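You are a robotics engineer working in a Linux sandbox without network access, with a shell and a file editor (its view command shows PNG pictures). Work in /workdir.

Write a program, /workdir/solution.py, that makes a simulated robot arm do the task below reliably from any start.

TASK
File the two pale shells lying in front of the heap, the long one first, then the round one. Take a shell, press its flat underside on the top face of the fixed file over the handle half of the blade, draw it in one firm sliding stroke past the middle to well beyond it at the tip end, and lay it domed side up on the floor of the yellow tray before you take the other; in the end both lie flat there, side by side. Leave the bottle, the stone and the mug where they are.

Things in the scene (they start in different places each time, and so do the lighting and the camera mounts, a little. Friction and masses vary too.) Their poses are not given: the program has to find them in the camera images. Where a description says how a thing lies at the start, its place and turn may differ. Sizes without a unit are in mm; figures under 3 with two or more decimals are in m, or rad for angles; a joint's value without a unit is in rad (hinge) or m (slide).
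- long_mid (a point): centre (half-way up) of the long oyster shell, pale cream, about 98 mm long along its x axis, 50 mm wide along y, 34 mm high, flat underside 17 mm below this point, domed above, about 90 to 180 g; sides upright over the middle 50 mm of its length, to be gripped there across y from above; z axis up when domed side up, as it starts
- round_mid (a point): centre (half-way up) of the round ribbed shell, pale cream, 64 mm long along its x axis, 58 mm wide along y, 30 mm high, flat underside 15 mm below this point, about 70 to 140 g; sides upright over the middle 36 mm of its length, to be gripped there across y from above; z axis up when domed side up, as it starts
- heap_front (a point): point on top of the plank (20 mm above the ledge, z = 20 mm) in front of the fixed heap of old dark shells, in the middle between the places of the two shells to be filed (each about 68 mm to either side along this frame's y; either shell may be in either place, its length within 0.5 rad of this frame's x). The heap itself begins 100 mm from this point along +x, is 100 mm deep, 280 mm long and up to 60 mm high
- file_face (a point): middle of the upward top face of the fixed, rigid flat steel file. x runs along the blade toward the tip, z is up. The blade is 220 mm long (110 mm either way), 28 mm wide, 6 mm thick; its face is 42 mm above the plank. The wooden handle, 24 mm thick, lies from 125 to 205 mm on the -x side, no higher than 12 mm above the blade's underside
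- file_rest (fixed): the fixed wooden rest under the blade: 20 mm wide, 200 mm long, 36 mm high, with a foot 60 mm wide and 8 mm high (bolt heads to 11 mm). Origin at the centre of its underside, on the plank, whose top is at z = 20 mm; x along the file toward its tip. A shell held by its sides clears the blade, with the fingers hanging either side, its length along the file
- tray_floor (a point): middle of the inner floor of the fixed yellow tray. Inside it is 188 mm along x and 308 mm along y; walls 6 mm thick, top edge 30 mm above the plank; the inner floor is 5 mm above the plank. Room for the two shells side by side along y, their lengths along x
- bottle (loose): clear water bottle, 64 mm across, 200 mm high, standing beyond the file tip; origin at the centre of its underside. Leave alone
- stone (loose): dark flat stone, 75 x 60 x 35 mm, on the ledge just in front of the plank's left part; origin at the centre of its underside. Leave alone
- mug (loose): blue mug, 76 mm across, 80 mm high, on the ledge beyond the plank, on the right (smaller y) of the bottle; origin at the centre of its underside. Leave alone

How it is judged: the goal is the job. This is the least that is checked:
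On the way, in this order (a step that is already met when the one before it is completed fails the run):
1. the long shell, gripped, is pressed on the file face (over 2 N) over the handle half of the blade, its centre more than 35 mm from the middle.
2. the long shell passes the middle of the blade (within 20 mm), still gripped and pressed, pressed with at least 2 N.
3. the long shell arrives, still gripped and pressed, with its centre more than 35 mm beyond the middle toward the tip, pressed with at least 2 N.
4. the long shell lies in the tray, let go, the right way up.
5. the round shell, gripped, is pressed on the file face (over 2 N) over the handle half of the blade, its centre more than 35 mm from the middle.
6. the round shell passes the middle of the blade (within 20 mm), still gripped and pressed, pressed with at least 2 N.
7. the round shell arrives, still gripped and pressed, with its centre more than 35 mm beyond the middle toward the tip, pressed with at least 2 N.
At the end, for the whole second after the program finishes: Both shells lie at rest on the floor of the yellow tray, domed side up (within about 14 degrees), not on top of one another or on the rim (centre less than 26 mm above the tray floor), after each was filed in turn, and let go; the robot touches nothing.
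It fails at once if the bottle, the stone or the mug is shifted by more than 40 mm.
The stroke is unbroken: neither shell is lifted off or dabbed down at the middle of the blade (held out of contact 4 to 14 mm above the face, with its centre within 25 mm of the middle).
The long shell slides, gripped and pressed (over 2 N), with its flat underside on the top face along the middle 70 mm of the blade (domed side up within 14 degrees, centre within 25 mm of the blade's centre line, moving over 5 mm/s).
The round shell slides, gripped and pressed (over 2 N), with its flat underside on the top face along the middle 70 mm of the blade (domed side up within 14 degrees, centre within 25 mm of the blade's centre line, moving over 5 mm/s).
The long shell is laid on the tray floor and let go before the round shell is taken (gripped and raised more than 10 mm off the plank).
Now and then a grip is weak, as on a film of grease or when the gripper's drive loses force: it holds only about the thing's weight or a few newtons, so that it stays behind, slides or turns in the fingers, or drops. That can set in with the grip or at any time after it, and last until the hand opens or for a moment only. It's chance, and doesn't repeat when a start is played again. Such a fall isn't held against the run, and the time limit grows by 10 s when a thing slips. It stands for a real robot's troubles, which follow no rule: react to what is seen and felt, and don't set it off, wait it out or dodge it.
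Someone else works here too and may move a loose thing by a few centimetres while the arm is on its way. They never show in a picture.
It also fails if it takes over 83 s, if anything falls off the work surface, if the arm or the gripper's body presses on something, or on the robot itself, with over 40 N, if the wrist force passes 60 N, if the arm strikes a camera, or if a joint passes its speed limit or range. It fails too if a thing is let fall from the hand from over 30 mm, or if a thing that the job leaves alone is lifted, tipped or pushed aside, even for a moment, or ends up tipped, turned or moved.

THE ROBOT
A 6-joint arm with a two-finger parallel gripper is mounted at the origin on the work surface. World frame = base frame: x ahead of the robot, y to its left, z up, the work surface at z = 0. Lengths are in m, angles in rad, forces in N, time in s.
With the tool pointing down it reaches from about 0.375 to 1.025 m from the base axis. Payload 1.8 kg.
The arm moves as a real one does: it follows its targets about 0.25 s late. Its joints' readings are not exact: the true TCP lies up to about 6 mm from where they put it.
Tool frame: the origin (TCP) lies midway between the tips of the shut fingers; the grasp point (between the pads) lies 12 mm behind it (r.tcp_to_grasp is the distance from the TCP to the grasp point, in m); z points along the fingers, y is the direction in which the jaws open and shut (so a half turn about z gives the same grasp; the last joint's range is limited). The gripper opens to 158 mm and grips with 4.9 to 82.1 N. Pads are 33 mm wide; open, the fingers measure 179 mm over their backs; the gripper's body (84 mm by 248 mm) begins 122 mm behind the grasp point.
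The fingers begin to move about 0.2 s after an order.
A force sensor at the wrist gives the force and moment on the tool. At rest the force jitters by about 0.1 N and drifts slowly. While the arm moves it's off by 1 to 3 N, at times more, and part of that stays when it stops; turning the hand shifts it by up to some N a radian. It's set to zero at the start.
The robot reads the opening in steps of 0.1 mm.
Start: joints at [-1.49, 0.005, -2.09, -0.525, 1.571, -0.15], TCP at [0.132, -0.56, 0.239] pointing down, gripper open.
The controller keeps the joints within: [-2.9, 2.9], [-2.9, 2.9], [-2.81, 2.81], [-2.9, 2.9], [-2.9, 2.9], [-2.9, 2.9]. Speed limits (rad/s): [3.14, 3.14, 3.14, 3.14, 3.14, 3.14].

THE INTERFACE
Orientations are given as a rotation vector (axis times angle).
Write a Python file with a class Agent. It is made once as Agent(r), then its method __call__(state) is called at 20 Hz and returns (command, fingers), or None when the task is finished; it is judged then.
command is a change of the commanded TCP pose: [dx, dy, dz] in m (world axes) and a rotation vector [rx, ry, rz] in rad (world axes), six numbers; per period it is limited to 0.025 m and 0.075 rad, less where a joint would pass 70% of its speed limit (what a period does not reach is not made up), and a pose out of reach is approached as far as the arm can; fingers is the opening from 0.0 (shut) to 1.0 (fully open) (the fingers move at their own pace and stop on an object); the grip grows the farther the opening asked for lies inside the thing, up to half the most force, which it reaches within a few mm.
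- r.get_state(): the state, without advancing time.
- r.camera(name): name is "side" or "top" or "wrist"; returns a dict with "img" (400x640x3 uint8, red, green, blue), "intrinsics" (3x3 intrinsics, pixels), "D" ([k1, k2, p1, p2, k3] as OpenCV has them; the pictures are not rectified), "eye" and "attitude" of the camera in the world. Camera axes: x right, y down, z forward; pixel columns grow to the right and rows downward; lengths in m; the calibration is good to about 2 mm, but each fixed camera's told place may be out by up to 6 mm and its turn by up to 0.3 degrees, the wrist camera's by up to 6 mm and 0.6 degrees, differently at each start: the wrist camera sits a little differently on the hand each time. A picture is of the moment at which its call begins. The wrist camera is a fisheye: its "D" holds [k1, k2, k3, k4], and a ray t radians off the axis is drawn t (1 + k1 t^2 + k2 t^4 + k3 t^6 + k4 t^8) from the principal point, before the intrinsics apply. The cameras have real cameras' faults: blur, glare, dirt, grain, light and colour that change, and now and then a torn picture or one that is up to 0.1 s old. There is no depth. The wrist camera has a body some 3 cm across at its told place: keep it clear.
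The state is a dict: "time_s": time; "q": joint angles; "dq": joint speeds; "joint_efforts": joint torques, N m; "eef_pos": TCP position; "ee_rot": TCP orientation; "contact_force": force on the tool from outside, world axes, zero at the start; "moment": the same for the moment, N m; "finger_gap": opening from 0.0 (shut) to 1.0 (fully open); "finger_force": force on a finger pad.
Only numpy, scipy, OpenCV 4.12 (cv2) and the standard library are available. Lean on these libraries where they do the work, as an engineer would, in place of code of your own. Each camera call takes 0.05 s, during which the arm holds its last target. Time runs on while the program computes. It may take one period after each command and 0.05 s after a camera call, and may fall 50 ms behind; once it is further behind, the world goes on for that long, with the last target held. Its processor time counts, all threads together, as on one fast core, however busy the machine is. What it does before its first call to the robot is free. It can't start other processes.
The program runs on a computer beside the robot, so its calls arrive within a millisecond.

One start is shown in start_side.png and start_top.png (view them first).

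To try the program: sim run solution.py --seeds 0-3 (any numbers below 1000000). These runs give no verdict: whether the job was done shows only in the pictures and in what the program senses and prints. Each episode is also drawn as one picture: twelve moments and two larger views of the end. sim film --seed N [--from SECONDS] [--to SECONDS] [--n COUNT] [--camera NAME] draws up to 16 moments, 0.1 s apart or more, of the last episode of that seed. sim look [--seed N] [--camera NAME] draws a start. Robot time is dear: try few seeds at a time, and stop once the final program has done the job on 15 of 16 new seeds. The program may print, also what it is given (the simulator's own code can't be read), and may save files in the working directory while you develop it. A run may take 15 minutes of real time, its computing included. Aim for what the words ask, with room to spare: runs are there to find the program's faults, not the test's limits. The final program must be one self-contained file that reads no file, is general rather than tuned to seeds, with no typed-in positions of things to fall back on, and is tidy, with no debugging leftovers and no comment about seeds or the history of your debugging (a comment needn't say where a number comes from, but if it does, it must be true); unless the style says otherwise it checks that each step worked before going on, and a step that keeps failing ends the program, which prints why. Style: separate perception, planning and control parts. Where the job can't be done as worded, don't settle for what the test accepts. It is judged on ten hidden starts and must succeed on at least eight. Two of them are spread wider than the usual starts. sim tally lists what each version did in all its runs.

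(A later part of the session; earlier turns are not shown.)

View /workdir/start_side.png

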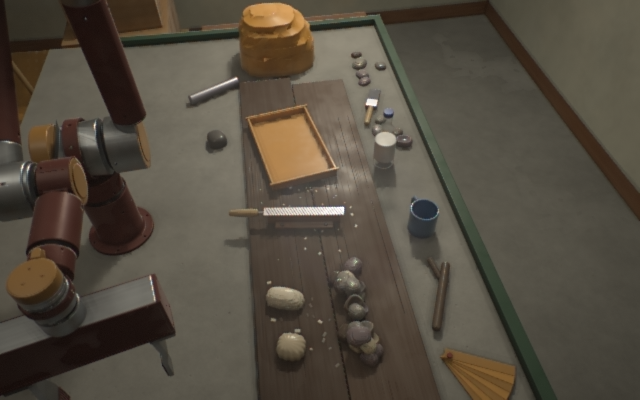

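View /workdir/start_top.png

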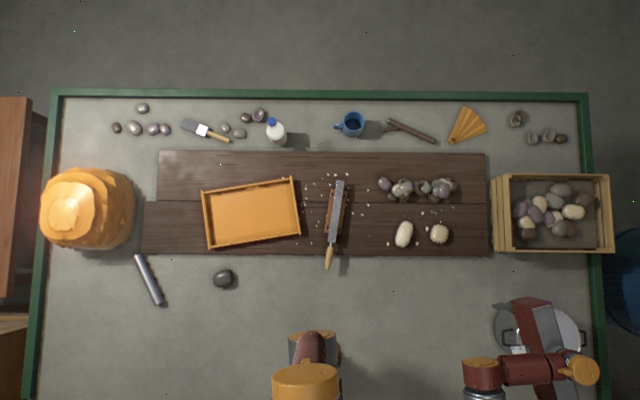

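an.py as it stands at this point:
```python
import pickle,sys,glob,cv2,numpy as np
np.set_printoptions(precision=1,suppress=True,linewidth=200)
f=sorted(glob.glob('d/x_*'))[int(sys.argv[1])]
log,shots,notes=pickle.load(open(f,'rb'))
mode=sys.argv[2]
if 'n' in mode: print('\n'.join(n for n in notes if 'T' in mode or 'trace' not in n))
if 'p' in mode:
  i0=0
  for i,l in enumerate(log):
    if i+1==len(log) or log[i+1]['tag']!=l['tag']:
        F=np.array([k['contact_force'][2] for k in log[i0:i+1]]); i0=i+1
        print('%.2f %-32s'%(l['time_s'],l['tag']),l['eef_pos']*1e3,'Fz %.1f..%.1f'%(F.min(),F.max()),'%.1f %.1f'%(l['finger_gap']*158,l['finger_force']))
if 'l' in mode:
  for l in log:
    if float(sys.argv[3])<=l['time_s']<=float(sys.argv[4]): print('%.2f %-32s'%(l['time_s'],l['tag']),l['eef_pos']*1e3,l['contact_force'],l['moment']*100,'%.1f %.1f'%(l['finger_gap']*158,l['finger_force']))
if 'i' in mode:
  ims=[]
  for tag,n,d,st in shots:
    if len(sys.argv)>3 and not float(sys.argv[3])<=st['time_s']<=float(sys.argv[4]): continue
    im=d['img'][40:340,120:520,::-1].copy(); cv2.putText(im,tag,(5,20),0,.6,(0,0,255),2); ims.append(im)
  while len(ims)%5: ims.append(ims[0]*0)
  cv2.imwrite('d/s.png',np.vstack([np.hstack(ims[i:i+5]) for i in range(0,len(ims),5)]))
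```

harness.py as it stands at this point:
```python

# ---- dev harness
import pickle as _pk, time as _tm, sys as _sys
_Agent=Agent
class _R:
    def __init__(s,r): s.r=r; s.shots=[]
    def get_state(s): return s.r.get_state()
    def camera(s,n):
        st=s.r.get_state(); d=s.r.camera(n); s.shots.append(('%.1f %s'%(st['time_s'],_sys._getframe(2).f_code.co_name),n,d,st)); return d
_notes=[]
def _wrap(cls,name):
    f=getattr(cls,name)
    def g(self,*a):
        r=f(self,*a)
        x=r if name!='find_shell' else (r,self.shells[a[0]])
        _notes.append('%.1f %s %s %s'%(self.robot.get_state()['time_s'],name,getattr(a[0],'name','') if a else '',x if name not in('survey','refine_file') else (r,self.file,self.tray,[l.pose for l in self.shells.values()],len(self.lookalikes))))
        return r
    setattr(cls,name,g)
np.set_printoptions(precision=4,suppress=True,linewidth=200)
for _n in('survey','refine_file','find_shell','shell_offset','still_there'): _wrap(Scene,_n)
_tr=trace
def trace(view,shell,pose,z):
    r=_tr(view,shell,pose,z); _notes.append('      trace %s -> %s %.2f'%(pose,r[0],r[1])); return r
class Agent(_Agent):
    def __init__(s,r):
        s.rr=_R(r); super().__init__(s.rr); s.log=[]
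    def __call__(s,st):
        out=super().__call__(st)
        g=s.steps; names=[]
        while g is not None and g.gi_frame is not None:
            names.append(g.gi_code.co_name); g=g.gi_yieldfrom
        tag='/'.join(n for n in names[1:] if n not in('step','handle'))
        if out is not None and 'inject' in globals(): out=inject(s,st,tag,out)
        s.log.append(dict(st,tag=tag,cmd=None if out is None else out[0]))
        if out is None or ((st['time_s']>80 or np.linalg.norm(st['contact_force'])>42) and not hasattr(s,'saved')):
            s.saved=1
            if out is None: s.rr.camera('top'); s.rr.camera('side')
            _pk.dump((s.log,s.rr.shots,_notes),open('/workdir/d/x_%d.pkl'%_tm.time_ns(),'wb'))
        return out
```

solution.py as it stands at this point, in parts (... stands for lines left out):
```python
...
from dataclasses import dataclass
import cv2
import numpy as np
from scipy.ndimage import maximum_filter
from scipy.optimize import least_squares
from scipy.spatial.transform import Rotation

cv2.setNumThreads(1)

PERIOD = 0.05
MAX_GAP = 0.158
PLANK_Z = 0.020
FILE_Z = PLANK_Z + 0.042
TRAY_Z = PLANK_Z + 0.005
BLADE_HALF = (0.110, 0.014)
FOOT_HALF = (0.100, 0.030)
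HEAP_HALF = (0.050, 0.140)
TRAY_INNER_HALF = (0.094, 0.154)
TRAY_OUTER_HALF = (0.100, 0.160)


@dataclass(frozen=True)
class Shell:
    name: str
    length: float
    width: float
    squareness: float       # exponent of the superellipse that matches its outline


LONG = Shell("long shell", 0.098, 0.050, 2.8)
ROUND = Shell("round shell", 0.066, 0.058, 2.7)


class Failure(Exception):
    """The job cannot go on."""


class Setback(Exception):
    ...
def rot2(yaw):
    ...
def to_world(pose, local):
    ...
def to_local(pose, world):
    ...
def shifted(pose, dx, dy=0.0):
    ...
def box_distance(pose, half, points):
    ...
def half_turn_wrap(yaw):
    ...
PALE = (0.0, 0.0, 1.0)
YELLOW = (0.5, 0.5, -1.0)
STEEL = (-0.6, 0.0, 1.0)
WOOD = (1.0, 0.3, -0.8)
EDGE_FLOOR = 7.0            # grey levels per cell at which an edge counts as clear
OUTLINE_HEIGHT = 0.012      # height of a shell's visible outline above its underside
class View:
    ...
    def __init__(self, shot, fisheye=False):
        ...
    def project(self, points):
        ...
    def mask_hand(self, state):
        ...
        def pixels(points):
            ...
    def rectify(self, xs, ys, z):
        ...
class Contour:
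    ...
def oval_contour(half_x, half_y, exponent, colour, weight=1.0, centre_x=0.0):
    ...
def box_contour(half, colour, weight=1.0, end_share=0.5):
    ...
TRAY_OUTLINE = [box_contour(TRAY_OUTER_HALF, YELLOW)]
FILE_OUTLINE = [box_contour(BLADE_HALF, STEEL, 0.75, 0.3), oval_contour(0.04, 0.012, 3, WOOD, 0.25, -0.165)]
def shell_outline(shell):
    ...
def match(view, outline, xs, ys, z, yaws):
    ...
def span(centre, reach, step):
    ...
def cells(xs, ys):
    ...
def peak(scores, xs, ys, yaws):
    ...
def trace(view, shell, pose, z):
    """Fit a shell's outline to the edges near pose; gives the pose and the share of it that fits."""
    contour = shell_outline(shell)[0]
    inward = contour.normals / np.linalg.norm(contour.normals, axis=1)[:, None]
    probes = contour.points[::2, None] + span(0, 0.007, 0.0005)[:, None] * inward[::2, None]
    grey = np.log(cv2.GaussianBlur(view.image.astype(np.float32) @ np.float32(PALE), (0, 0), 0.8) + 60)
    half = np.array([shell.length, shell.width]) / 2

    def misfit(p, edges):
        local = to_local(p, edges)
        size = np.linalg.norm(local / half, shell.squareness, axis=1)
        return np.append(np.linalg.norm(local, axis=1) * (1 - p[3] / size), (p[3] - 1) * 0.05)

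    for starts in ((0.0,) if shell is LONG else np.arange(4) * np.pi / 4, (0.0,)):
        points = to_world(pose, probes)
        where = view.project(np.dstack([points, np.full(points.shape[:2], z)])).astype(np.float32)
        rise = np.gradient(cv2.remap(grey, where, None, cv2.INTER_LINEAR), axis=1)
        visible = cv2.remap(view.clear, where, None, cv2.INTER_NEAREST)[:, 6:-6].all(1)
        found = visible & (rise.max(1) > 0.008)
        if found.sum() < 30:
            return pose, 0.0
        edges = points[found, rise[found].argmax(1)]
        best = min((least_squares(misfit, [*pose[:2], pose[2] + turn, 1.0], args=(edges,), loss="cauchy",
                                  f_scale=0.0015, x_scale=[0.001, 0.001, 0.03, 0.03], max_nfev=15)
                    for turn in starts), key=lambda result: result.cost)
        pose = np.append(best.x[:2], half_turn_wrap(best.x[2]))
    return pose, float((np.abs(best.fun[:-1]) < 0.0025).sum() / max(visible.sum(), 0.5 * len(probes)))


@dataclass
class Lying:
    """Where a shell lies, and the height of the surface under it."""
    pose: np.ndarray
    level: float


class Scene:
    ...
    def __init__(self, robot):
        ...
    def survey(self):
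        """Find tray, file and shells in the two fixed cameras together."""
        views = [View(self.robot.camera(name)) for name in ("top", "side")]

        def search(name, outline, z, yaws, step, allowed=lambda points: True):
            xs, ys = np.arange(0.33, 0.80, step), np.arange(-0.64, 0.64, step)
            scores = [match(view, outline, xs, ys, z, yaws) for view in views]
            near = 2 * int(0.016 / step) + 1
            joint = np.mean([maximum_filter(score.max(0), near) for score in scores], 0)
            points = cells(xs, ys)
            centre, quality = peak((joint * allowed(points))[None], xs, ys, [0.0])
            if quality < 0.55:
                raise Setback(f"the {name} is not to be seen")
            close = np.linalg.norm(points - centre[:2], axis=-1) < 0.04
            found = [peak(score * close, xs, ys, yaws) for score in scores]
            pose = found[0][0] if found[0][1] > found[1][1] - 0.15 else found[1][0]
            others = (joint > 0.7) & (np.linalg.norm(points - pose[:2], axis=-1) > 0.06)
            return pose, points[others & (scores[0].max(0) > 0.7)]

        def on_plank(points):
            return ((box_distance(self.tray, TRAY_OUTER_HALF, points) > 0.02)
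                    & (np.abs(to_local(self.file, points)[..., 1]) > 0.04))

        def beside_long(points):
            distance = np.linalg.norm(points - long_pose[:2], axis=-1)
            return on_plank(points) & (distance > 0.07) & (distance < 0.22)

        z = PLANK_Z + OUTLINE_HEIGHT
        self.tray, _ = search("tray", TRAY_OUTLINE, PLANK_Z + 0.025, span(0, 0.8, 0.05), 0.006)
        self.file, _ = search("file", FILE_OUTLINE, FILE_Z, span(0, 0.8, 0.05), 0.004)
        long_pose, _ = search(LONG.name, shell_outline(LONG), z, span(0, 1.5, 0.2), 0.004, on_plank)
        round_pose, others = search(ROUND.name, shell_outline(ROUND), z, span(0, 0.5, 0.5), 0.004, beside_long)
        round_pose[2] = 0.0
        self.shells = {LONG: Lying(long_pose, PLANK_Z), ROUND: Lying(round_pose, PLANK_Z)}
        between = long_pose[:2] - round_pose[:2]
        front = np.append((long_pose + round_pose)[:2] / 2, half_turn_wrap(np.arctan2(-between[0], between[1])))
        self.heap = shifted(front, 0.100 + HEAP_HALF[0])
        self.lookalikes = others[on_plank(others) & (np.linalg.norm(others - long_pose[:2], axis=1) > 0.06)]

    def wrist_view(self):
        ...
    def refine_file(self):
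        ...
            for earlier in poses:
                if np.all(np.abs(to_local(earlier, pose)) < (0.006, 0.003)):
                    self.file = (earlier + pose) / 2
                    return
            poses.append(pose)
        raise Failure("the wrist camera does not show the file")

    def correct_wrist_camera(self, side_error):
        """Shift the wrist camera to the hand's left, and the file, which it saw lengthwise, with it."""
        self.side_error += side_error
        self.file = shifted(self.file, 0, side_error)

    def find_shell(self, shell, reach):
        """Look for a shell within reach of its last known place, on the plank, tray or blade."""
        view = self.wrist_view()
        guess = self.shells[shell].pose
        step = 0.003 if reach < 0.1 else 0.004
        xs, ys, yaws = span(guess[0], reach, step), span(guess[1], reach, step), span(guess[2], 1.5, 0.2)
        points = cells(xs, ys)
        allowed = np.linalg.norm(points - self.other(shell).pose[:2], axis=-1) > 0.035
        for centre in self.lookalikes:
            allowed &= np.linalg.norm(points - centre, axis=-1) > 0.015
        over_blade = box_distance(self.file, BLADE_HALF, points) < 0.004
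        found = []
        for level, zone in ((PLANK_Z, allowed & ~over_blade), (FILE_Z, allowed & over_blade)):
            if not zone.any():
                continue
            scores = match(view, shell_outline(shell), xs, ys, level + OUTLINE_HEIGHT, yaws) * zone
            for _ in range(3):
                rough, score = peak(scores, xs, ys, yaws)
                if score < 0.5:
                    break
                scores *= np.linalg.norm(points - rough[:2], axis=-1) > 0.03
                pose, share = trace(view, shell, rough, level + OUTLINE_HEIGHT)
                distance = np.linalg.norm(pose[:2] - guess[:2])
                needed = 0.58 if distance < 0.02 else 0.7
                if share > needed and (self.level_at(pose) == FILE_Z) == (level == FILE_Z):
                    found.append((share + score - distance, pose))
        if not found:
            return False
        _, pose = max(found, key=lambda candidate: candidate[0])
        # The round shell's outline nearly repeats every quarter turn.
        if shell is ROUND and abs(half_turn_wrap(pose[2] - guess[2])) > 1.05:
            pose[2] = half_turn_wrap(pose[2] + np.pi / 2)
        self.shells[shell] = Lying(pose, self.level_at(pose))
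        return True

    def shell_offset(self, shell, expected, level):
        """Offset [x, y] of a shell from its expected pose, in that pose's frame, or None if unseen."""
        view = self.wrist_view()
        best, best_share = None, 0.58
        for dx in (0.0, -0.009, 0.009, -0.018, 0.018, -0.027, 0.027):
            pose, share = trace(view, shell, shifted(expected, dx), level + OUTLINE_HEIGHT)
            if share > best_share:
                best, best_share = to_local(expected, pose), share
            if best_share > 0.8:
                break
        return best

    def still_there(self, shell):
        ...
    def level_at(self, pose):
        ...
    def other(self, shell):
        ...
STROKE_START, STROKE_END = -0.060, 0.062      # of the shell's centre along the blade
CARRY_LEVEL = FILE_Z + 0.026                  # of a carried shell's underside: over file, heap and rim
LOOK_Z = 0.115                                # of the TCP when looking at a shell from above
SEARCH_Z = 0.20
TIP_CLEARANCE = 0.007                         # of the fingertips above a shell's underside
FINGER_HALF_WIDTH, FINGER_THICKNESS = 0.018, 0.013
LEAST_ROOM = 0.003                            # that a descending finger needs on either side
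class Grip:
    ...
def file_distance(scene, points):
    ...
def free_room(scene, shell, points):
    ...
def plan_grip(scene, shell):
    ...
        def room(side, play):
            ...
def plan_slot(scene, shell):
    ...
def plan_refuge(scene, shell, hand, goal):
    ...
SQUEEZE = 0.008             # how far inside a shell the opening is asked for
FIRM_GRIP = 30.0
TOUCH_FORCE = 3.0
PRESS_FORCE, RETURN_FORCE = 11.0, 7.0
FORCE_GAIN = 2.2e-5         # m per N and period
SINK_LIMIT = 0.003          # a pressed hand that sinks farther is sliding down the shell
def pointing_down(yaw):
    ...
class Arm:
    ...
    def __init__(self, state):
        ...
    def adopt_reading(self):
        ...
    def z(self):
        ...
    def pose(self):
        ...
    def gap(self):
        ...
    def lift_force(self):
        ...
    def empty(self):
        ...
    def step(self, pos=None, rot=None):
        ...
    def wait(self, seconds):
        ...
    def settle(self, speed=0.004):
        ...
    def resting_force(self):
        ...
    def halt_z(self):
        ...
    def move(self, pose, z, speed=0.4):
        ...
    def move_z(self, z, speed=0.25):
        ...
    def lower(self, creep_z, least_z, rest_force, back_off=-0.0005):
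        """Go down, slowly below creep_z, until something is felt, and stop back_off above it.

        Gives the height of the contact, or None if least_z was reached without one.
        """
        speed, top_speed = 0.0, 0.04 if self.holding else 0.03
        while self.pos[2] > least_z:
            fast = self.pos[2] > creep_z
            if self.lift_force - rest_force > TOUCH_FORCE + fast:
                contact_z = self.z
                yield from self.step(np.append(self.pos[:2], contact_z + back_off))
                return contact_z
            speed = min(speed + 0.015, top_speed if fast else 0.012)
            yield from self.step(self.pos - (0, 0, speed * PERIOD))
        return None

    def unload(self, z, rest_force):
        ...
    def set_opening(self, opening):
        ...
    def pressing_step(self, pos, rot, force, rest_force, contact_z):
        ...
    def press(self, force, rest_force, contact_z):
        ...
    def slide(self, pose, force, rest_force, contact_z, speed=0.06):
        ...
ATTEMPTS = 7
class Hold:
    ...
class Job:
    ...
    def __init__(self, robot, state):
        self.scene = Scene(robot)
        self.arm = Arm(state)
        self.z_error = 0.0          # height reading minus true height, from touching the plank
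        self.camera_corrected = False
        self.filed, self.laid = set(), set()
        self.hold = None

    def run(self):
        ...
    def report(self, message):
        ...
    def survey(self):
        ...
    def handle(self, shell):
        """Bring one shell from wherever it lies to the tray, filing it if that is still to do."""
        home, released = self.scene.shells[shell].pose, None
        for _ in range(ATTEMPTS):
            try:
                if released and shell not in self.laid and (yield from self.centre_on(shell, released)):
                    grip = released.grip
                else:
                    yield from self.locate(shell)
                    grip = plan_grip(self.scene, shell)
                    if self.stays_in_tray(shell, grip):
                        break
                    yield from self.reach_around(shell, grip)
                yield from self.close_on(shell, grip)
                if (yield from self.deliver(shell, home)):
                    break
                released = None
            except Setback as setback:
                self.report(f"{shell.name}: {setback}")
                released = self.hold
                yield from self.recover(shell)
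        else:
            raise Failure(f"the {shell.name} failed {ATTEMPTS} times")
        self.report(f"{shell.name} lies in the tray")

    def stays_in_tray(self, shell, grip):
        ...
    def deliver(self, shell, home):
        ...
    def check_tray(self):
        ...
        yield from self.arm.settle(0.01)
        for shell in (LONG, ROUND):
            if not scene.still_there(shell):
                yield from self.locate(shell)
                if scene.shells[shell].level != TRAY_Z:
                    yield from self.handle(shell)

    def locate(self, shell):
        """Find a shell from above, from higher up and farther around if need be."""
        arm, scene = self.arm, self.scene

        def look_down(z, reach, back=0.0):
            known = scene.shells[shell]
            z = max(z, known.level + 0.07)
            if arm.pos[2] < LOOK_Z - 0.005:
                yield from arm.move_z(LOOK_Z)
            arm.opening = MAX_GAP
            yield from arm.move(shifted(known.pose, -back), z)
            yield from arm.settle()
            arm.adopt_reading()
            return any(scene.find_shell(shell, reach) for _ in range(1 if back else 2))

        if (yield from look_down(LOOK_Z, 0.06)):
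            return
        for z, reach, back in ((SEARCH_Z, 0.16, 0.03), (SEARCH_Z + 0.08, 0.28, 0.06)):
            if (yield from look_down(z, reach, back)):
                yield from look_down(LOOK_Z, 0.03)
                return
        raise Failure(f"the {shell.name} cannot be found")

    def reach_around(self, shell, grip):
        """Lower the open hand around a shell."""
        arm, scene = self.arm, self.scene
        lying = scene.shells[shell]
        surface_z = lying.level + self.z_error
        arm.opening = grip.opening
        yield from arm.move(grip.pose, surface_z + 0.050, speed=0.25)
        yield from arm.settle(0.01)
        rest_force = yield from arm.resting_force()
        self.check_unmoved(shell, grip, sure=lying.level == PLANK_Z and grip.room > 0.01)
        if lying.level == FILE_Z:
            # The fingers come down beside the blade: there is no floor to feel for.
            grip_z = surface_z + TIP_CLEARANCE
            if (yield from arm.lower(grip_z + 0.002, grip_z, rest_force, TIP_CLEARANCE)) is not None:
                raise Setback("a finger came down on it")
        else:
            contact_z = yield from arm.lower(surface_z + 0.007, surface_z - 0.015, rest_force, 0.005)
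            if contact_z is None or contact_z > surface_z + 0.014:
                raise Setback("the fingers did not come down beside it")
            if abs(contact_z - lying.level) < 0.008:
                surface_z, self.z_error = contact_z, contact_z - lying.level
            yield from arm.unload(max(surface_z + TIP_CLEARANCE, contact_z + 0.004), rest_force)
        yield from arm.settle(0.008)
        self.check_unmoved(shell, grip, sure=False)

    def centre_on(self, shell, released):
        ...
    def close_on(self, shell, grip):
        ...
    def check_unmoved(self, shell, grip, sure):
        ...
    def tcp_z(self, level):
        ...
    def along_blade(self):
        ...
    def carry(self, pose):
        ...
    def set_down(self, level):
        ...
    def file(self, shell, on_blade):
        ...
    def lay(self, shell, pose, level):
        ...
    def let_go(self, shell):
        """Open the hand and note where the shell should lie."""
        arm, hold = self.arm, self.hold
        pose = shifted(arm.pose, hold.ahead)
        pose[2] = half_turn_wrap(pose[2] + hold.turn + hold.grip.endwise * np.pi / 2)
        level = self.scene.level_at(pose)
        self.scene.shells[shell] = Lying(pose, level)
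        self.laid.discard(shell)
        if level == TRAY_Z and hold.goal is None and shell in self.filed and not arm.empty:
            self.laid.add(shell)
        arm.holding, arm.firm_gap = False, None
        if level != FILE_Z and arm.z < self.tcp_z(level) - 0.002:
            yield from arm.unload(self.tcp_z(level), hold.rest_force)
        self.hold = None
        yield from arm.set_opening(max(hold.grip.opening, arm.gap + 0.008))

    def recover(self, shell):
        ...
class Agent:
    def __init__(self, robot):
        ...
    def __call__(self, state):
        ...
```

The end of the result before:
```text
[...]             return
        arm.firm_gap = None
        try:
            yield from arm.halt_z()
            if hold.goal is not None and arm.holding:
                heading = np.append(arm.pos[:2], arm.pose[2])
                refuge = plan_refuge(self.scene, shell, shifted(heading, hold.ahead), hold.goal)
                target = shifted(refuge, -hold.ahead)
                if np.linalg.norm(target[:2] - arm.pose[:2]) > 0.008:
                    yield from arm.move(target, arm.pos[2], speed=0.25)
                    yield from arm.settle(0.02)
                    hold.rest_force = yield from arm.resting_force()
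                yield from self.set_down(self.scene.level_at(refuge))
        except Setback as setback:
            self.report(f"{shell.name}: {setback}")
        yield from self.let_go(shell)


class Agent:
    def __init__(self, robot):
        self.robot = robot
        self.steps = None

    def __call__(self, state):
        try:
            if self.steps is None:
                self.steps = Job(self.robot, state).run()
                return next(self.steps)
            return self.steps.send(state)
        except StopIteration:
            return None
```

```bash
cd /workdir; sed -i 's/ROUND = Shell("round shell", 0.066, 0.058, 2.7)/ROUND = Shell("round shell", 0.066, 0.058, 2.7)     # seen aslant, its outline is a little longer than 64 mm/' solution.py
mk(){ (cat solution.py harness.py; sed "s|PLAN|$1|" inject.py) > dev.py; }
mk "[('deliver/file/slide/pressing_step',0,0),('deliver/lay/carry/move',0.003,1)]"; sim run dev.py --seeds 13-14;  python3 an.py -2 ni 20 90; cp d/s.png d/s0.png; python3 an.py -1 ni 20 90
```

View /workdir/d/s0.png

View /workdir/d/s.png

```text
seed 13: stopped at 66.74 s: the force at the wrist passed 60 N (66.74 s, 1.43 s of it while the program computed)
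  peaks (forces smoothed over 0.04 s; joint_speed as a share of its limit): {'wrist_N': 61.97, 'joint_speed': 0.39}
  printed:
    INJECT 16.1583 deliver/file/slide/pressing_step 0.00032509883946816584
     16.4 s  long shell: the grip has weakened
     25.0 s  long shell filed from -55 to 64 mm, with at least 8.3 N
     32.1 s  long shell lies in the tray
     48.0 s  round shell filed from -58 to 63 mm, with at least 7.1 N
    INJECT 49.05 deliver/lay/carry/move 0.004059297132255608
     49.3 s  round shell: the grip has weakened
     49.6 s  round shell: it slipped out of the fingers
     61.0 s  round shell: poor grip (58 mm, 2 N)
     64.8 s  round shell: poor grip (58 mm, 1 N)
seed 14: ran (77.6 s, 1.1 s of it while the program computed)
  peaks (forces smoothed over 0.04 s; joint_speed as a share of its limit): {'wrist_N': 21.5, 'joint_speed': 0.32}
  printed:
    INJECT 16.1 deliver/file/slide/pressing_step 0.005291980321006791
     16.4 s  long shell: the grip has weakened
     26.1 s  long shell filed from -57 to 63 mm, with at least 8.2 N
     34.0 s  long shell lies in the tray
     48.4 s  round shell: it gave way in the fingers when pressed
     50.4 s  round shell: the grip has weakened
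     56.4 s  round shell filed from -57 to 63 mm, with at least 11.0 N
    INJECT 57.45 deliver/lay/carry/move 0.003393128759390172
     57.7 s  round shell: the grip has weakened
     58.0 s  round shell: it slipped out of the fingers
     61.4 s  round shell: it has been moved
     74.8 s  round shell lies in the tray
     76.1 s  done: both shells are filed and lie in the tray
seed 13 drawn, picture: /workdir/pics/film_22_13.png
seed 14 drawn, picture: /workdir/pics/film_22_14.png
2 run
1.1 survey  (None, array([ 0.61 ,  0.008, -0.15 ]), array([0.57 , 0.338, 0.1  ]), [array([ 0.542, -0.208, -0.2  ]), array([ 0.51 , -0.336,  0.   ])], 0)
4.5 refine_file  (None, array([ 0.61 , -0.001, -0.14 ]), array([0.57 , 0.338, 0.1  ]), [array([ 0.542, -0.208, -0.2  ]), array([ 0.51 , -0.336,  0.   ])], 0)
6.4 find_shell long shell (True, Lying(pose=array([ 0.5387, -0.2165, -0.1315]), level=0.02))
7.5 shell_offset long shell [-0.0006  0.0004]
10.3 shell_offset long shell [-0.0019  0.0006]
10.9 shell_offset long shell [-0.0024 -0.0025]
13.8 shell_offset long shell [-0.0024 -0.0001]
17.1 shell_offset long shell [-0.0008  0.0005]
18.5 shell_offset long shell [ 0.0005 -0.0001]
25.0 shell_offset long shell [ 0.0004 -0.    ]
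32.1 still_there long shell True
35.6 find_shell round shell (True, Lying(pose=array([ 0.504 , -0.3453, -0.3749]), level=0.02))
36.9 shell_offset round shell [-0.0012  0.0006]
39.9 shell_offset round shell [-0.0022  0.0007]
40.6 shell_offset round shell [-0.0015 -0.    ]
44.0 shell_offset round shell [-0.0011 -0.    ]
48.1 shell_offset round shell [-0.0019 -0.0011]
51.5 find_shell round shell (False, Lying(pose=array([ 0.6419,  0.0622, -0.0767]), level=0.02))
51.5 find_shell round shell (False, Lying(pose=array([ 0.6419,  0.0622, -0.0767]), level=0.02))
53.0 find_shell round shell (True, Lying(pose=array([0.6426, 0.142 , 0.2456]), level=0.02))
54.5 find_shell round shell (True, Lying(pose=array([0.6344, 0.1402, 0.2551]), level=0.02))
57.2 shell_offset round shell [ 0.0081 -0.0015]
60.3 shell_offset round shell [0.0089 0.0019]
61.7 shell_offset round shell [0.0001 0.0016]
65.5 shell_offset round shell [-0.0055 -0.0051]
1.0 survey  (None, array([0.606, 0.116, 0.2  ]), array([ 0.492, -0.4  , -0.15 ]), [array([0.494, 0.264, 0.   ]), array([0.454, 0.392, 0.   ])], 8)
4.7 refine_file  (None, array([0.612, 0.11 , 0.22 ]), array([ 0.492, -0.4  , -0.15 ]), [array([0.494, 0.264, 0.   ]), array([0.454, 0.392, 0.   ])], 8)
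6.5 find_shell long shell (True, Lying(pose=array([0.4956, 0.2595, 0.0351]), level=0.02))
7.7 shell_offset long shell [-0.0006 -0.0004]
10.4 shell_offset long shell [-0.0016 -0.0006]
11.1 shell_offset long shell [-0.0011  0.0001]
13.8 shell_offset long shell [-0.0008 -0.0001]
17.0 shell_offset long shell [0.0016 0.0024]
18.6 shell_offset long shell [-0.0023  0.0014]
26.1 shell_offset long shell [-0.0013  0.0012]
34.1 still_there long shell True
38.0 find_shell round shell (True, Lying(pose=array([0.4584, 0.3834, 0.2716]), level=0.02))
39.3 shell_offset round shell [-0.0008 -0.001 ]
42.4 shell_offset round shell [-0.0015 -0.0012]
43.0 shell_offset round shell [-0.0018 -0.0003]
46.2 shell_offset round shell [-0.0018 -0.0006]
49.0 shell_offset round shell [ 0.0017 -0.0005]
50.3 shell_offset round shell [ 0.0007 -0.0003]
51.0 shell_offset round shell [ 0.0001 -0.0005]
52.0 shell_offset round shell [-0.0001 -0.0003]
56.5 shell_offset round shell [-0.0006  0.0003]
60.0 find_shell round shell (True, Lying(pose=array([ 0.6969, -0.008 , -0.3556]), level=0.02))
61.5 shell_offset round shell [-0.0079  0.0056]
62.6 find_shell round shell (True, Lying(pose=array([ 0.6926, -0.0001, -0.3701]), level=0.02))
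63.8 shell_offset round shell [-0.0004 -0.0005]
66.8 shell_offset round shell [-0.0017 -0.001 ]
67.5 shell_offset round shell [-0.0004  0.0013]
74.8 still_there round shell True
76.2 still_there long shell True
76.2 still_there round shell True
```

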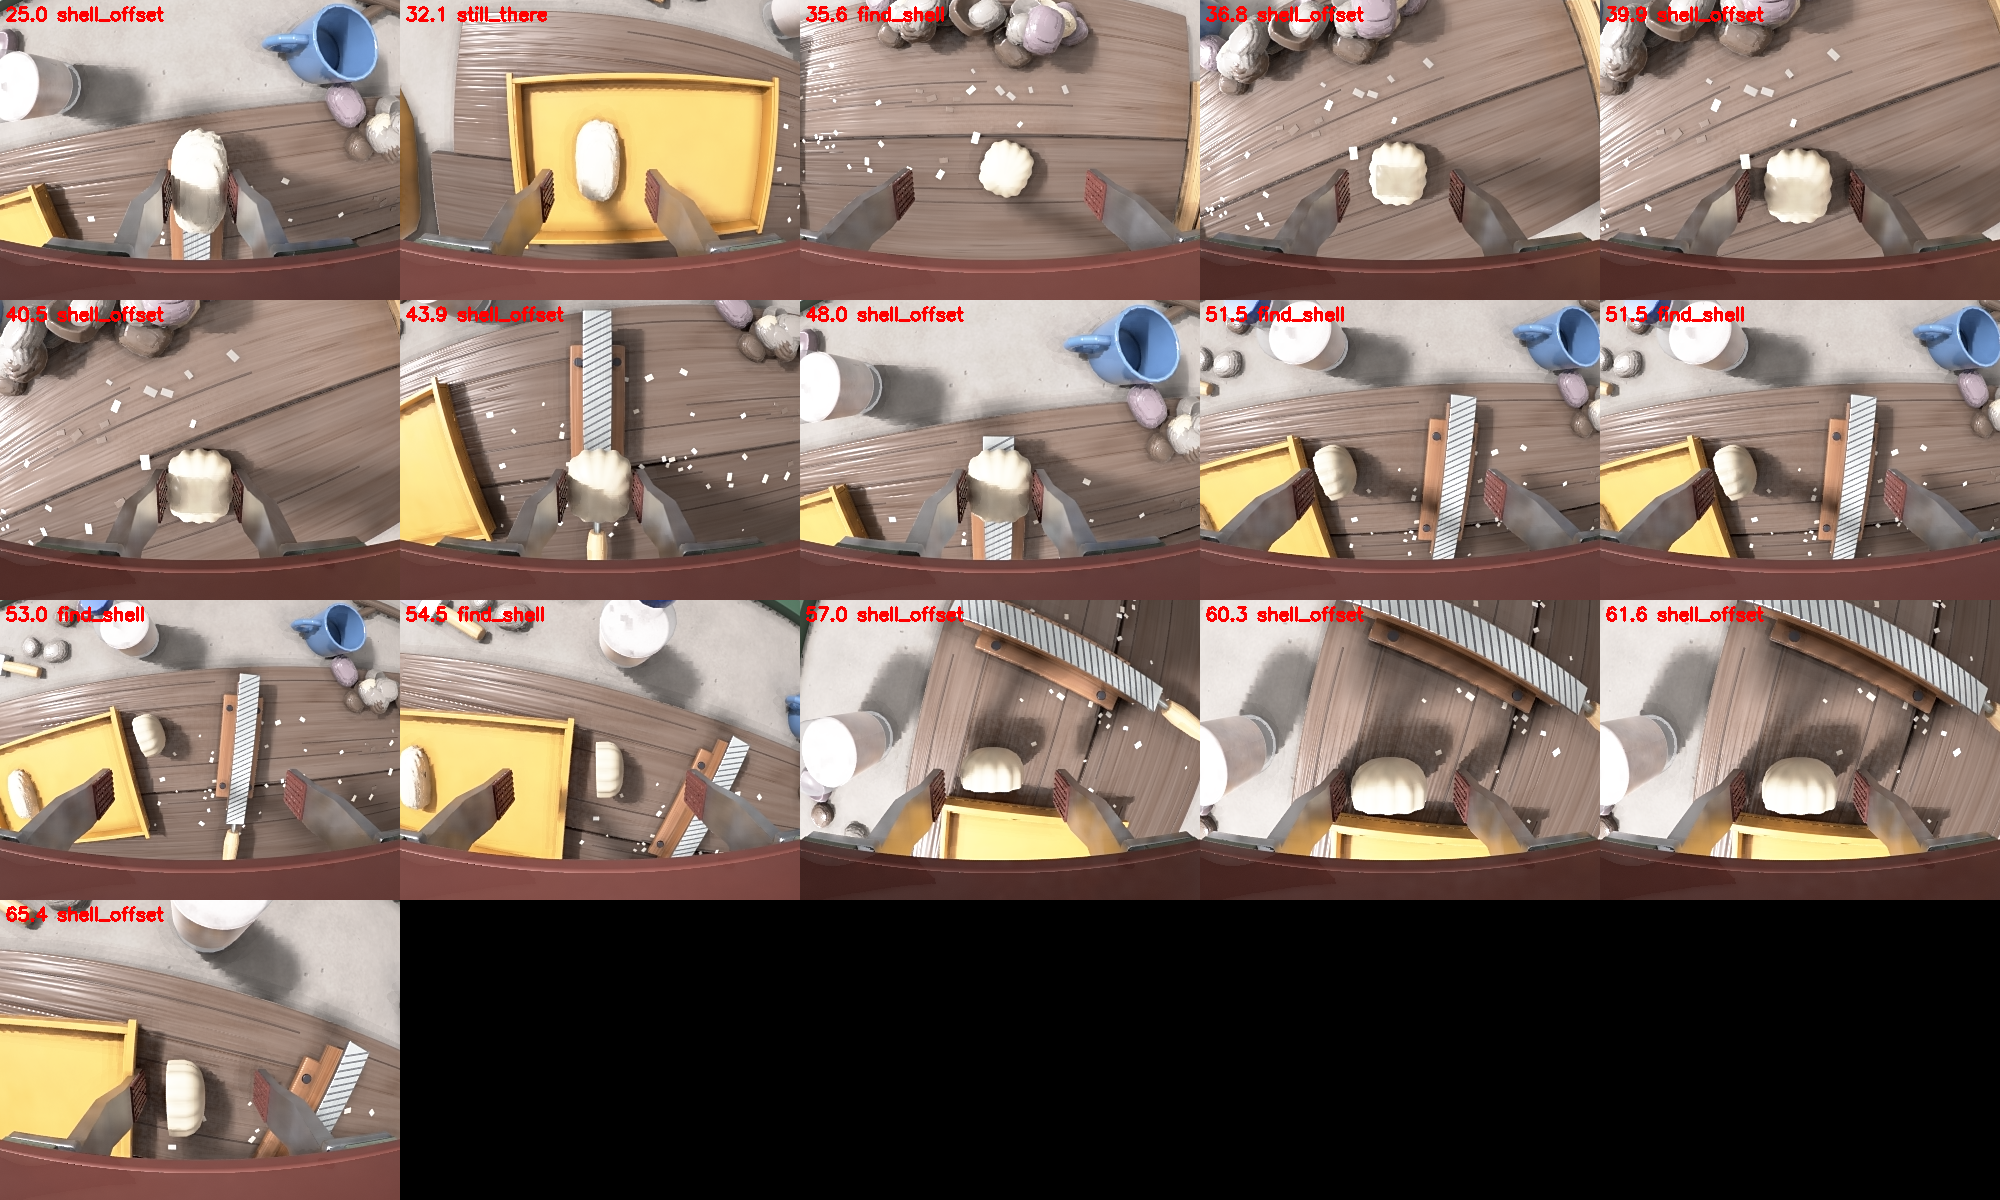

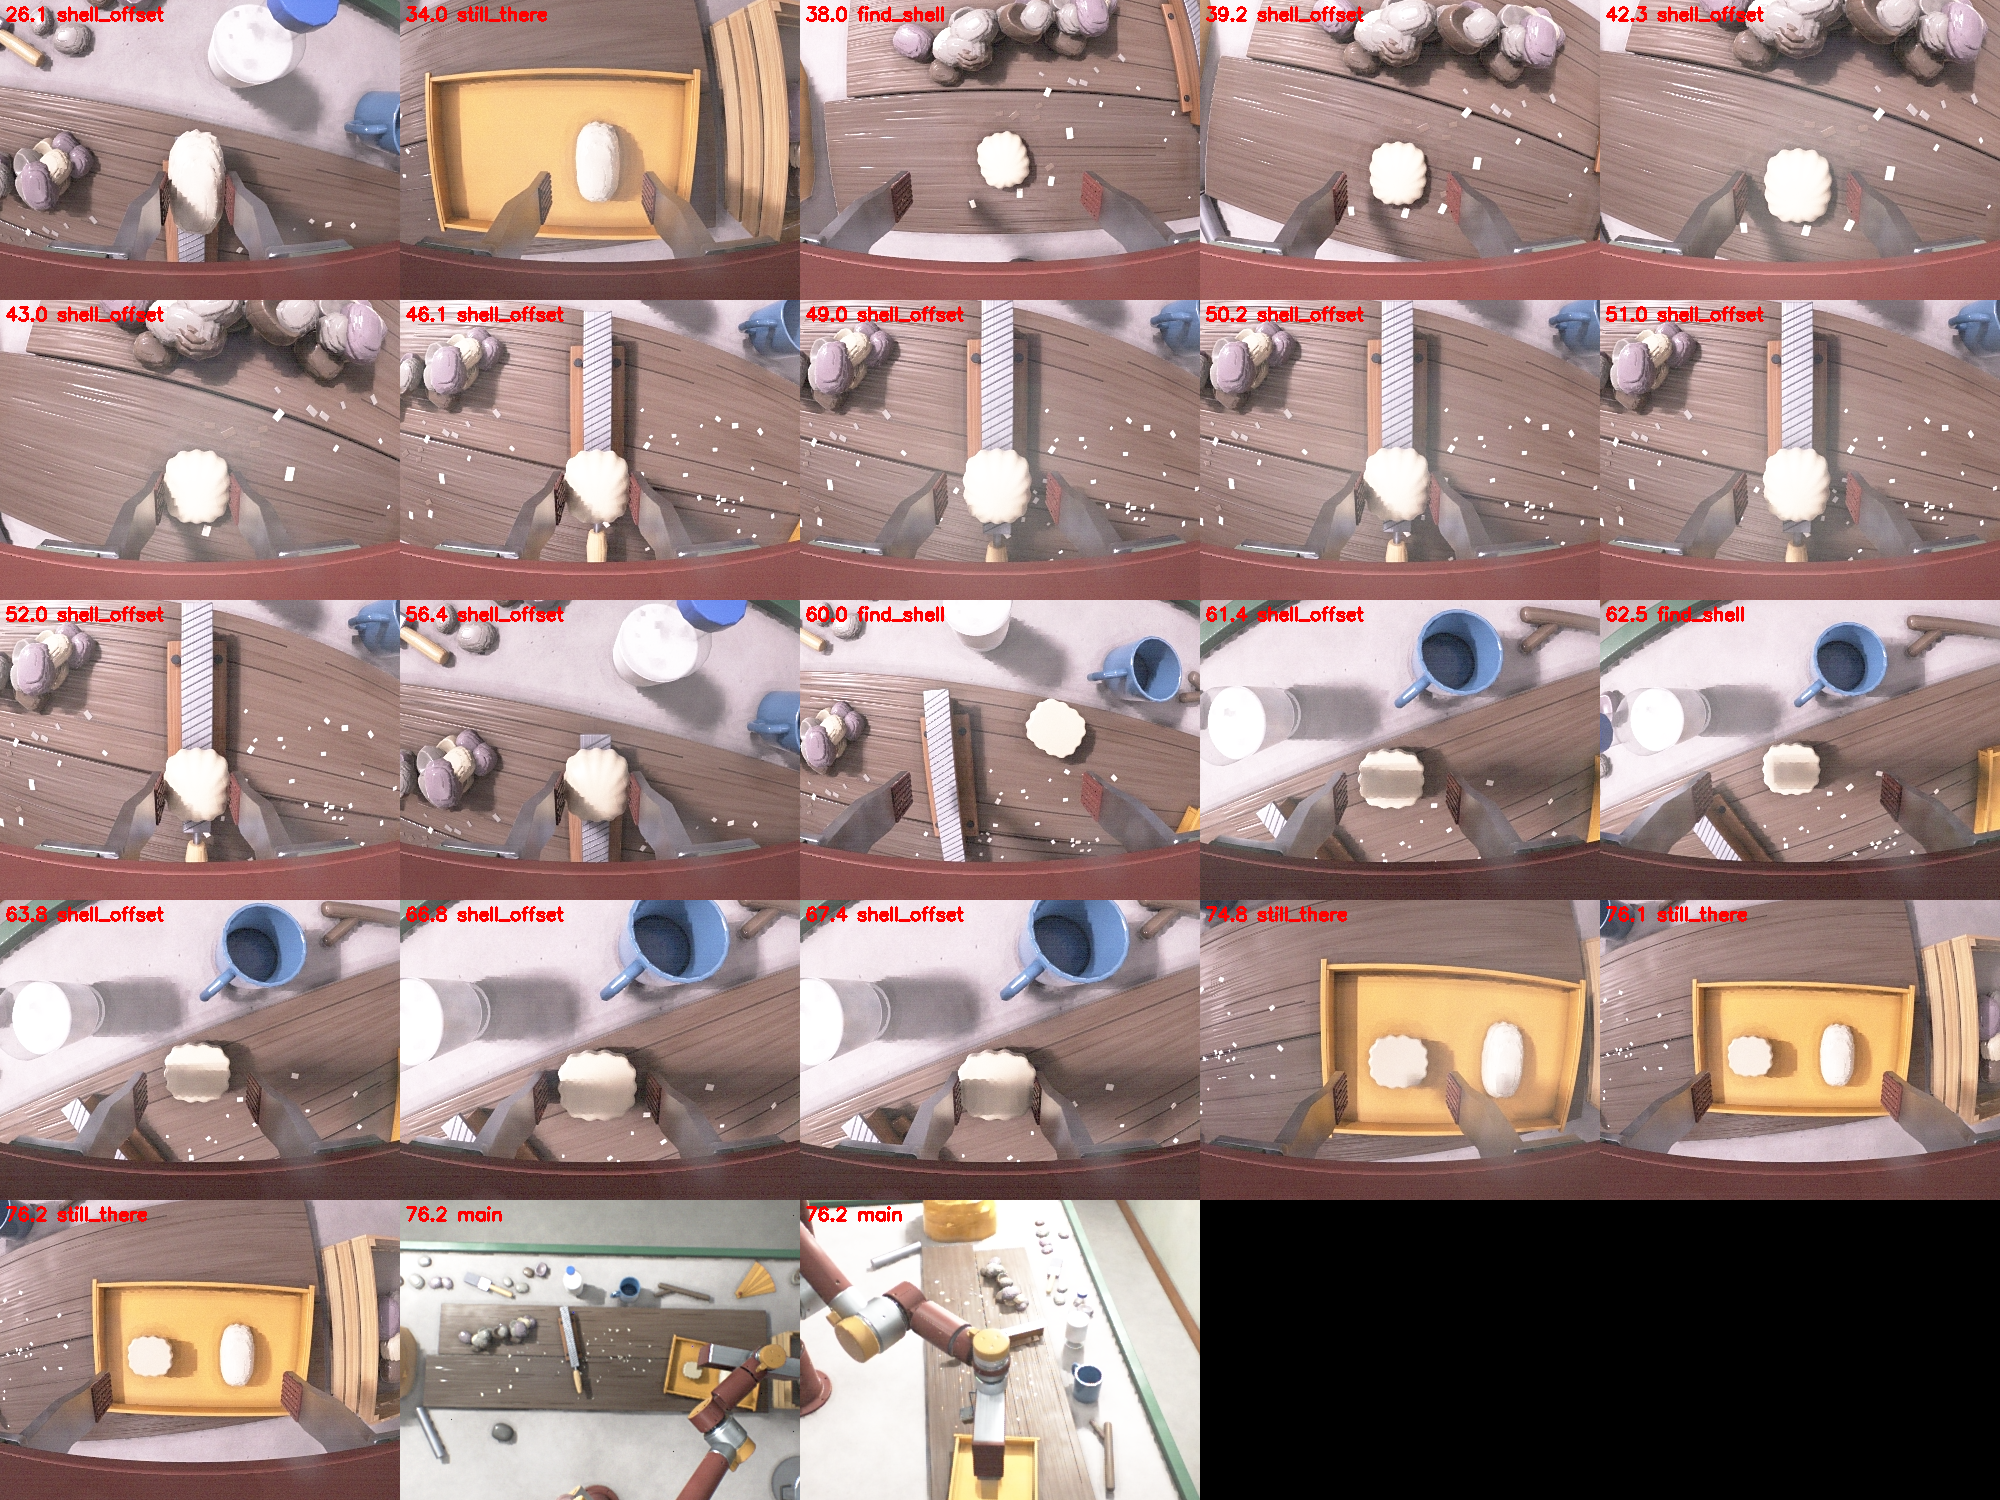

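```bash
cd /workdir; python3 an.py -2 l 66.2 67; python3 an.py -1 l 67.2 67.5; cat > t6.py <<'E'
import re,pickle,glob,numpy as np
src=open('solution.py').read().replace("    return pose, float((np.abs(best.fun[:-1])","    global SC; SC=best.x[3]\n    return pose, float((np.abs(best.fun[:-1])")
exec(src)
for f in sorted(glob.glob('d/x_*'))[1:]:
    log,shots,notes=pickle.load(open(f,'rb')); out=[]
    for n in notes:
        if 'find_shell' in n and 'True' in n:
            t=float(n.split()[0]); sh=LONG if 'long' in n else ROUND
            p=np.array(eval(re.search(r'array\((.*?)\)',n).group(1))); lv=float(re.search(r'level=([\d.]+)',n).group(1))
            tag,nm,d,st=min([s for s in shots if 'find_shell' in s[0]],key=lambda s:abs(s[3]['time_s']+.08-t))
            v=View(d,True); v.mask_hand(st); q,s=trace(v,sh,p,lv+OUTLINE_HEIGHT)
            out.append('%s%.0f %.3f/%.2f'%(sh.name[0],t,SC,s))
    print(out)
E
python3 t6.py
```

```text
67.20 close_on/set_opening/wait        [691.8   0.1  31.8] [ 0.1 -0.3 -0.1] [ 3.5 -2.8  0.1] 90.0 0.0
67.25 close_on/set_opening/wait        [691.8   0.1  31.8] [ 0.1 -0.3 -0. ] [ 4.7 -1.  -0.1] 83.5 0.0
67.30 close_on/set_opening/wait        [691.8   0.1  31.7] [ 0.2 -0.3 -0.1] [ 3.8 -1.4 -0.1] 71.5 0.0
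67.35 close_on/set_opening             [691.8  -0.   31.7] [ 0.2 -0.5 -1. ] [-0.6 -2.3 -0.1] 59.9 40.8
67.40 deliver/lay/carry/move_z/move    [691.9   0.   31.7] [ 0.2 -0.2 -1. ] [ 4.4  0.9 -0.9] 59.9 41.0
67.50 deliver/lay/carry/move_z/move    [691.9   0.   31.8] [ 0.3 -0.3 -1.3] [ 3.4 -1.2 -1.1] 59.9 41.0
['l6 1.006/1.00', 'r27 1.033/0.98']
['l6 0.992/0.93', 'r28 1.023/1.00']
['l6 0.997/0.97', 'r28 1.023/0.98']
['l7 0.985/0.95', 'l18 0.985/0.86', 'r36 1.003/0.98', 'r43 1.008/1.00']
['l6 0.992/0.93', 'l15 0.986/0.99', 'l26 0.996/0.91', 'r46 1.024/1.00', 'r62 1.010/0.82', 'r78 1.027/1.00']
['l6 0.997/0.97']
['l6 1.000/0.99', 'r30 1.025/1.00']
['l6 1.012/0.95', 'r29 1.035/0.93']
['l6 1.001/0.87', 'r31 1.029/0.95', 'r42 1.031/0.96']
['l6 0.984/0.99', 'r30 1.011/1.00', 'r39 1.014/1.00']
['l6 0.989/0.97', 'r30 1.010/1.00']
['l6 1.006/0.98', 'r30 1.035/1.00']
['l7 1.001/0.98', 'l20 1.005/0.98', 'r39 1.028/0.97']
['l6 0.988/1.00', 'r30 1.012/0.98', 'r38 1.013/0.97', 'r46 1.012/0.97']
['l6 1.005/1.00', 'r36 1.037/1.00', 'r53 0.972/0.74', 'r54 1.101/0.72']
['l6 0.997/0.97', 'r38 1.024/1.00', 'r60 1.078/1.00', 'r63 1.064/0.97']
```

```bash
cd /workdir; python3 - <<'E'
s=open('solution.py').read()
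def rep(a,b):
    global s
    assert s.count(a)==1,(s.count(a),a); s=s.replace(a,b)
rep('''    """Fit a shell's outline to the edges near pose; gives the pose and the share of it that fits."""''',
'''    """Fit a shell's outline to the edges near pose.

    Gives the pose, the share of the visible outline that fits, and its size relative to the model.
    """''')
rep("            return pose, 0.0\n","            return pose, 0.0, 1.0\n")
rep("    return pose, float((np.abs(best.fun[:-1]) < 0.0025).sum() / max(visible.sum(), 0.5 * len(probes)))",
"    fitting = (np.abs(best.fun[:-1]) < 0.0025).sum()\n    return pose, fitting / max(visible.sum(), 0.5 * len(probes)), best.x[3]")
rep("    level: float\n","    level: float\n    size: float = 1.0       # of its outline as last seen, relative to the model\n")
rep("pose, share = trace(view, shell, rough,","pose, share, size = trace(view, shell, rough,")
rep("found.append((share + score - distance, pose))","found.append((share + score - distance, pose, size))")
rep("_, pose = max(found","_, pose, size = max(found")
rep("self.shells[shell] = Lying(pose, self.level_at(pose))","self.shells[shell] = Lying(pose, self.level_at(pose), size)")
rep("pose, share = trace(view, shell, shifted","pose, share, _ = trace(view, shell, shifted")
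rep('''    def correct_wrist_camera''','''    def refine_tray(self):
        """Measure the tray with the wrist camera, if enough of its rim is in view."""
        xs, ys, yaws = span(self.tray[0], 0.02, 0.002), span(self.tray[1], 0.02, 0.002), span(self.tray[2], 0.06, 0.02)
        pose, score = peak(match(self.wrist_view(), TRAY_OUTLINE, xs, ys, RIM_Z, yaws), xs, ys, yaws)
        if score > 0.35:
            self.tray = pose

    def correct_wrist_camera''')
rep("TRAY_Z = PLANK_Z + 0.005\n","TRAY_Z = PLANK_Z + 0.005\nRIM_Z = PLANK_Z + 0.030\n")
rep("TRAY_OUTLINE, PLANK_Z + 0.025,","TRAY_OUTLINE, RIM_Z,")
rep("0.04 if self.holding else 0.03","0.035 if self.holding else 0.02")
rep('''        self.filed, self.laid = set(), set()
''','''        self.filed, self.laid, self.fallen = set(), set(), set()
        self.upright_size = {}      # of each shell's outline when first seen from above
''')
i=s.index("    def locate(self"); j=s.index("    def reach_around")
s=s[:i]+'''    def look_down(self, shell, z, reach, back=0.0):
        """Look for a shell from above its last known place."""
        arm, known = self.arm, self.scene.shells[shell]
        if arm.pos[2] < LOOK_Z - 0.005:
            yield from arm.move_z(LOOK_Z)
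        arm.opening = MAX_GAP
        yield from arm.move(shifted(known.pose, -back), max(z, known.level + 0.07))
        yield from arm.settle()
        arm.adopt_reading()
        return any(self.scene.find_shell(shell, reach) for _ in range(1 if back else 2))

    def locate(self, shell):
        """Find a shell from above, from higher up and farther around if need be."""
        scene = self.scene
        for z, reach, back in ((LOOK_Z, 0.06, 0.0), (SEARCH_Z, 0.16, 0.03), (SEARCH_Z + 0.08, 0.28, 0.06)):
            if (yield from self.look_down(shell, z, reach, back)):
                break
        else:
            raise Failure(f"the {shell.name} is nowhere to be seen lying flat")
        if back or shell in self.fallen:
            yield from self.look_down(shell, LOOK_Z, 0.03)
        lying = scene.shells[shell]
        upright_size = self.upright_size.setdefault(shell, lying.size)
        if shell in self.fallen:
            # On its back or its side a shell has its outline nearer the camera.
            if lying.size > 1.025 * upright_size:
                raise Failure(f"the {shell.name} has tumbled in its fall and cannot be turned back")
            if box_distance(scene.tray, TRAY_OUTER_HALF, lying.pose) < 0.08:
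                scene.refine_tray()
            self.fallen.discard(shell)

'''+s[j:]
rep('''        if level == TRAY_Z and hold.goal is None and shell in self.filed and not arm.empty:
            self.laid.add(shell)
''','''        if arm.empty:
            self.fallen.add(shell)
        elif level == TRAY_Z and shell in self.filed:
            self.laid.add(shell)
''')
rep("if released and shell not in self.laid and (yield","if released and shell not in self.laid | self.fallen and (yield")
open('solution.py','w').write(s)
E
sed -i "s/r=_tr(view,shell,pose,z)/r=_tr(view,shell,pose,z)/" harness.py
cat > t7.py <<'E'
from solution import *
import pickle,glob,re
np.set_printoptions(precision=3,suppress=True)
for f in sorted(glob.glob('d/x_*'))[1:]:
    log,shots,notes=pickle.load(open(f,'rb'))
    tray=np.array(eval(re.findall(r'array\((.*?)\)',notes[0])[1])); out=[]
    for tag,n,d,st in shots:
        if n=='wrist' and ('still' in tag or 'find' in tag) and box_distance(tray,TRAY_OUTER_HALF,st['eef_pos'])<.08:
            v=View(d,True); v.mask_hand(st)
            xs,ys,yaws=span(tray[0],.02,.002),span(tray[1],.02,.002),span(tray[2],.06,.02)
            p,s=peak(match(v,TRAY_OUTLINE,xs,ys,RIM_Z,yaws),xs,ys,yaws); out.append('%s %s %.2f'%(tag.split()[1][0],((p-tray)*[1e3,1e3,100]).round().astype(int),s))
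    print(out[:5])
E
python3 t7.py; awk 'length>120{print FILENAME": "FNR": "length}' solution.py
```

```text
['s [6 8 2] 0.55', 's [ 4 16  2] 0.53', 's [6 8 2] 0.60', 's [6 8 2] 0.60']
['s [  4 -14   2] 0.52', 's [4 6 2] 0.54', 's [  4 -14   2] 0.49', 's [  4 -14   2] 0.49']
['s [-8  0  0] 0.57', 's [-6 -2  0] 0.54', 's [-6  0  0] 0.63', 's [-6  0  0] 0.63']
['s [ 8 -2  0] 0.68', 's [ 8 -2 -2] 0.66', 's [ 6 -2  0] 0.67', 's [ 6 -2  0] 0.67']
['s [  4 -14   2] 0.53', 'f [2 6 2] 0.53']
[]
['s [4 6 2] 0.58', 's [ 4 -2  2] 0.62', 's [4 6 2] 0.60', 's [4 6 2] 0.60']
['s [ 4  0 -2] 0.53', 's [  6 -18   0] 0.59', 's [4 2 0] 0.53', 's [2 2 0] 0.53']
['s [0 4 0] 0.65', 's [ -4 -14   0] 0.56', 's [0 4 0] 0.66', 's [0 4 0] 0.66']
['s [10 -2 -2] 0.50', 's [ 10 -14   0] 0.49', 's [12 -2 -2] 0.51', 's [12 -4 -2] 0.51']
['s [2 8 0] 0.65', 's [2 8 0] 0.59', 's [2 8 0] 0.66', 's [2 8 0] 0.65']
['s [  6 -14   2] 0.47', 's [ 6 14  2] 0.52', 's [ 6 10  2] 0.46', 's [ 6 10  2] 0.44']
['f [4 0 4] 0.52', 's [0 6 4] 0.49', 's [ -4 -20   2] 0.59', 's [ 0 -2  2] 0.53', 's [ 0 -2  2] 0.53']
['s [-2  0  0] 0.69', 's [-2  0 -2] 0.66', 's [-2  0 -2] 0.67', 's [-2  0  0] 0.67']
['s [-4 -8  4] 0.52', 'f [-2 -2  2] 0.50']
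['s [ 2 -2 -2] 0.54', 's [ 2 -6 -2] 0.53', 's [ 2 -4 -2] 0.62', 's [ 2 -4 -2] 0.63']
solution.py: 379: 122
```

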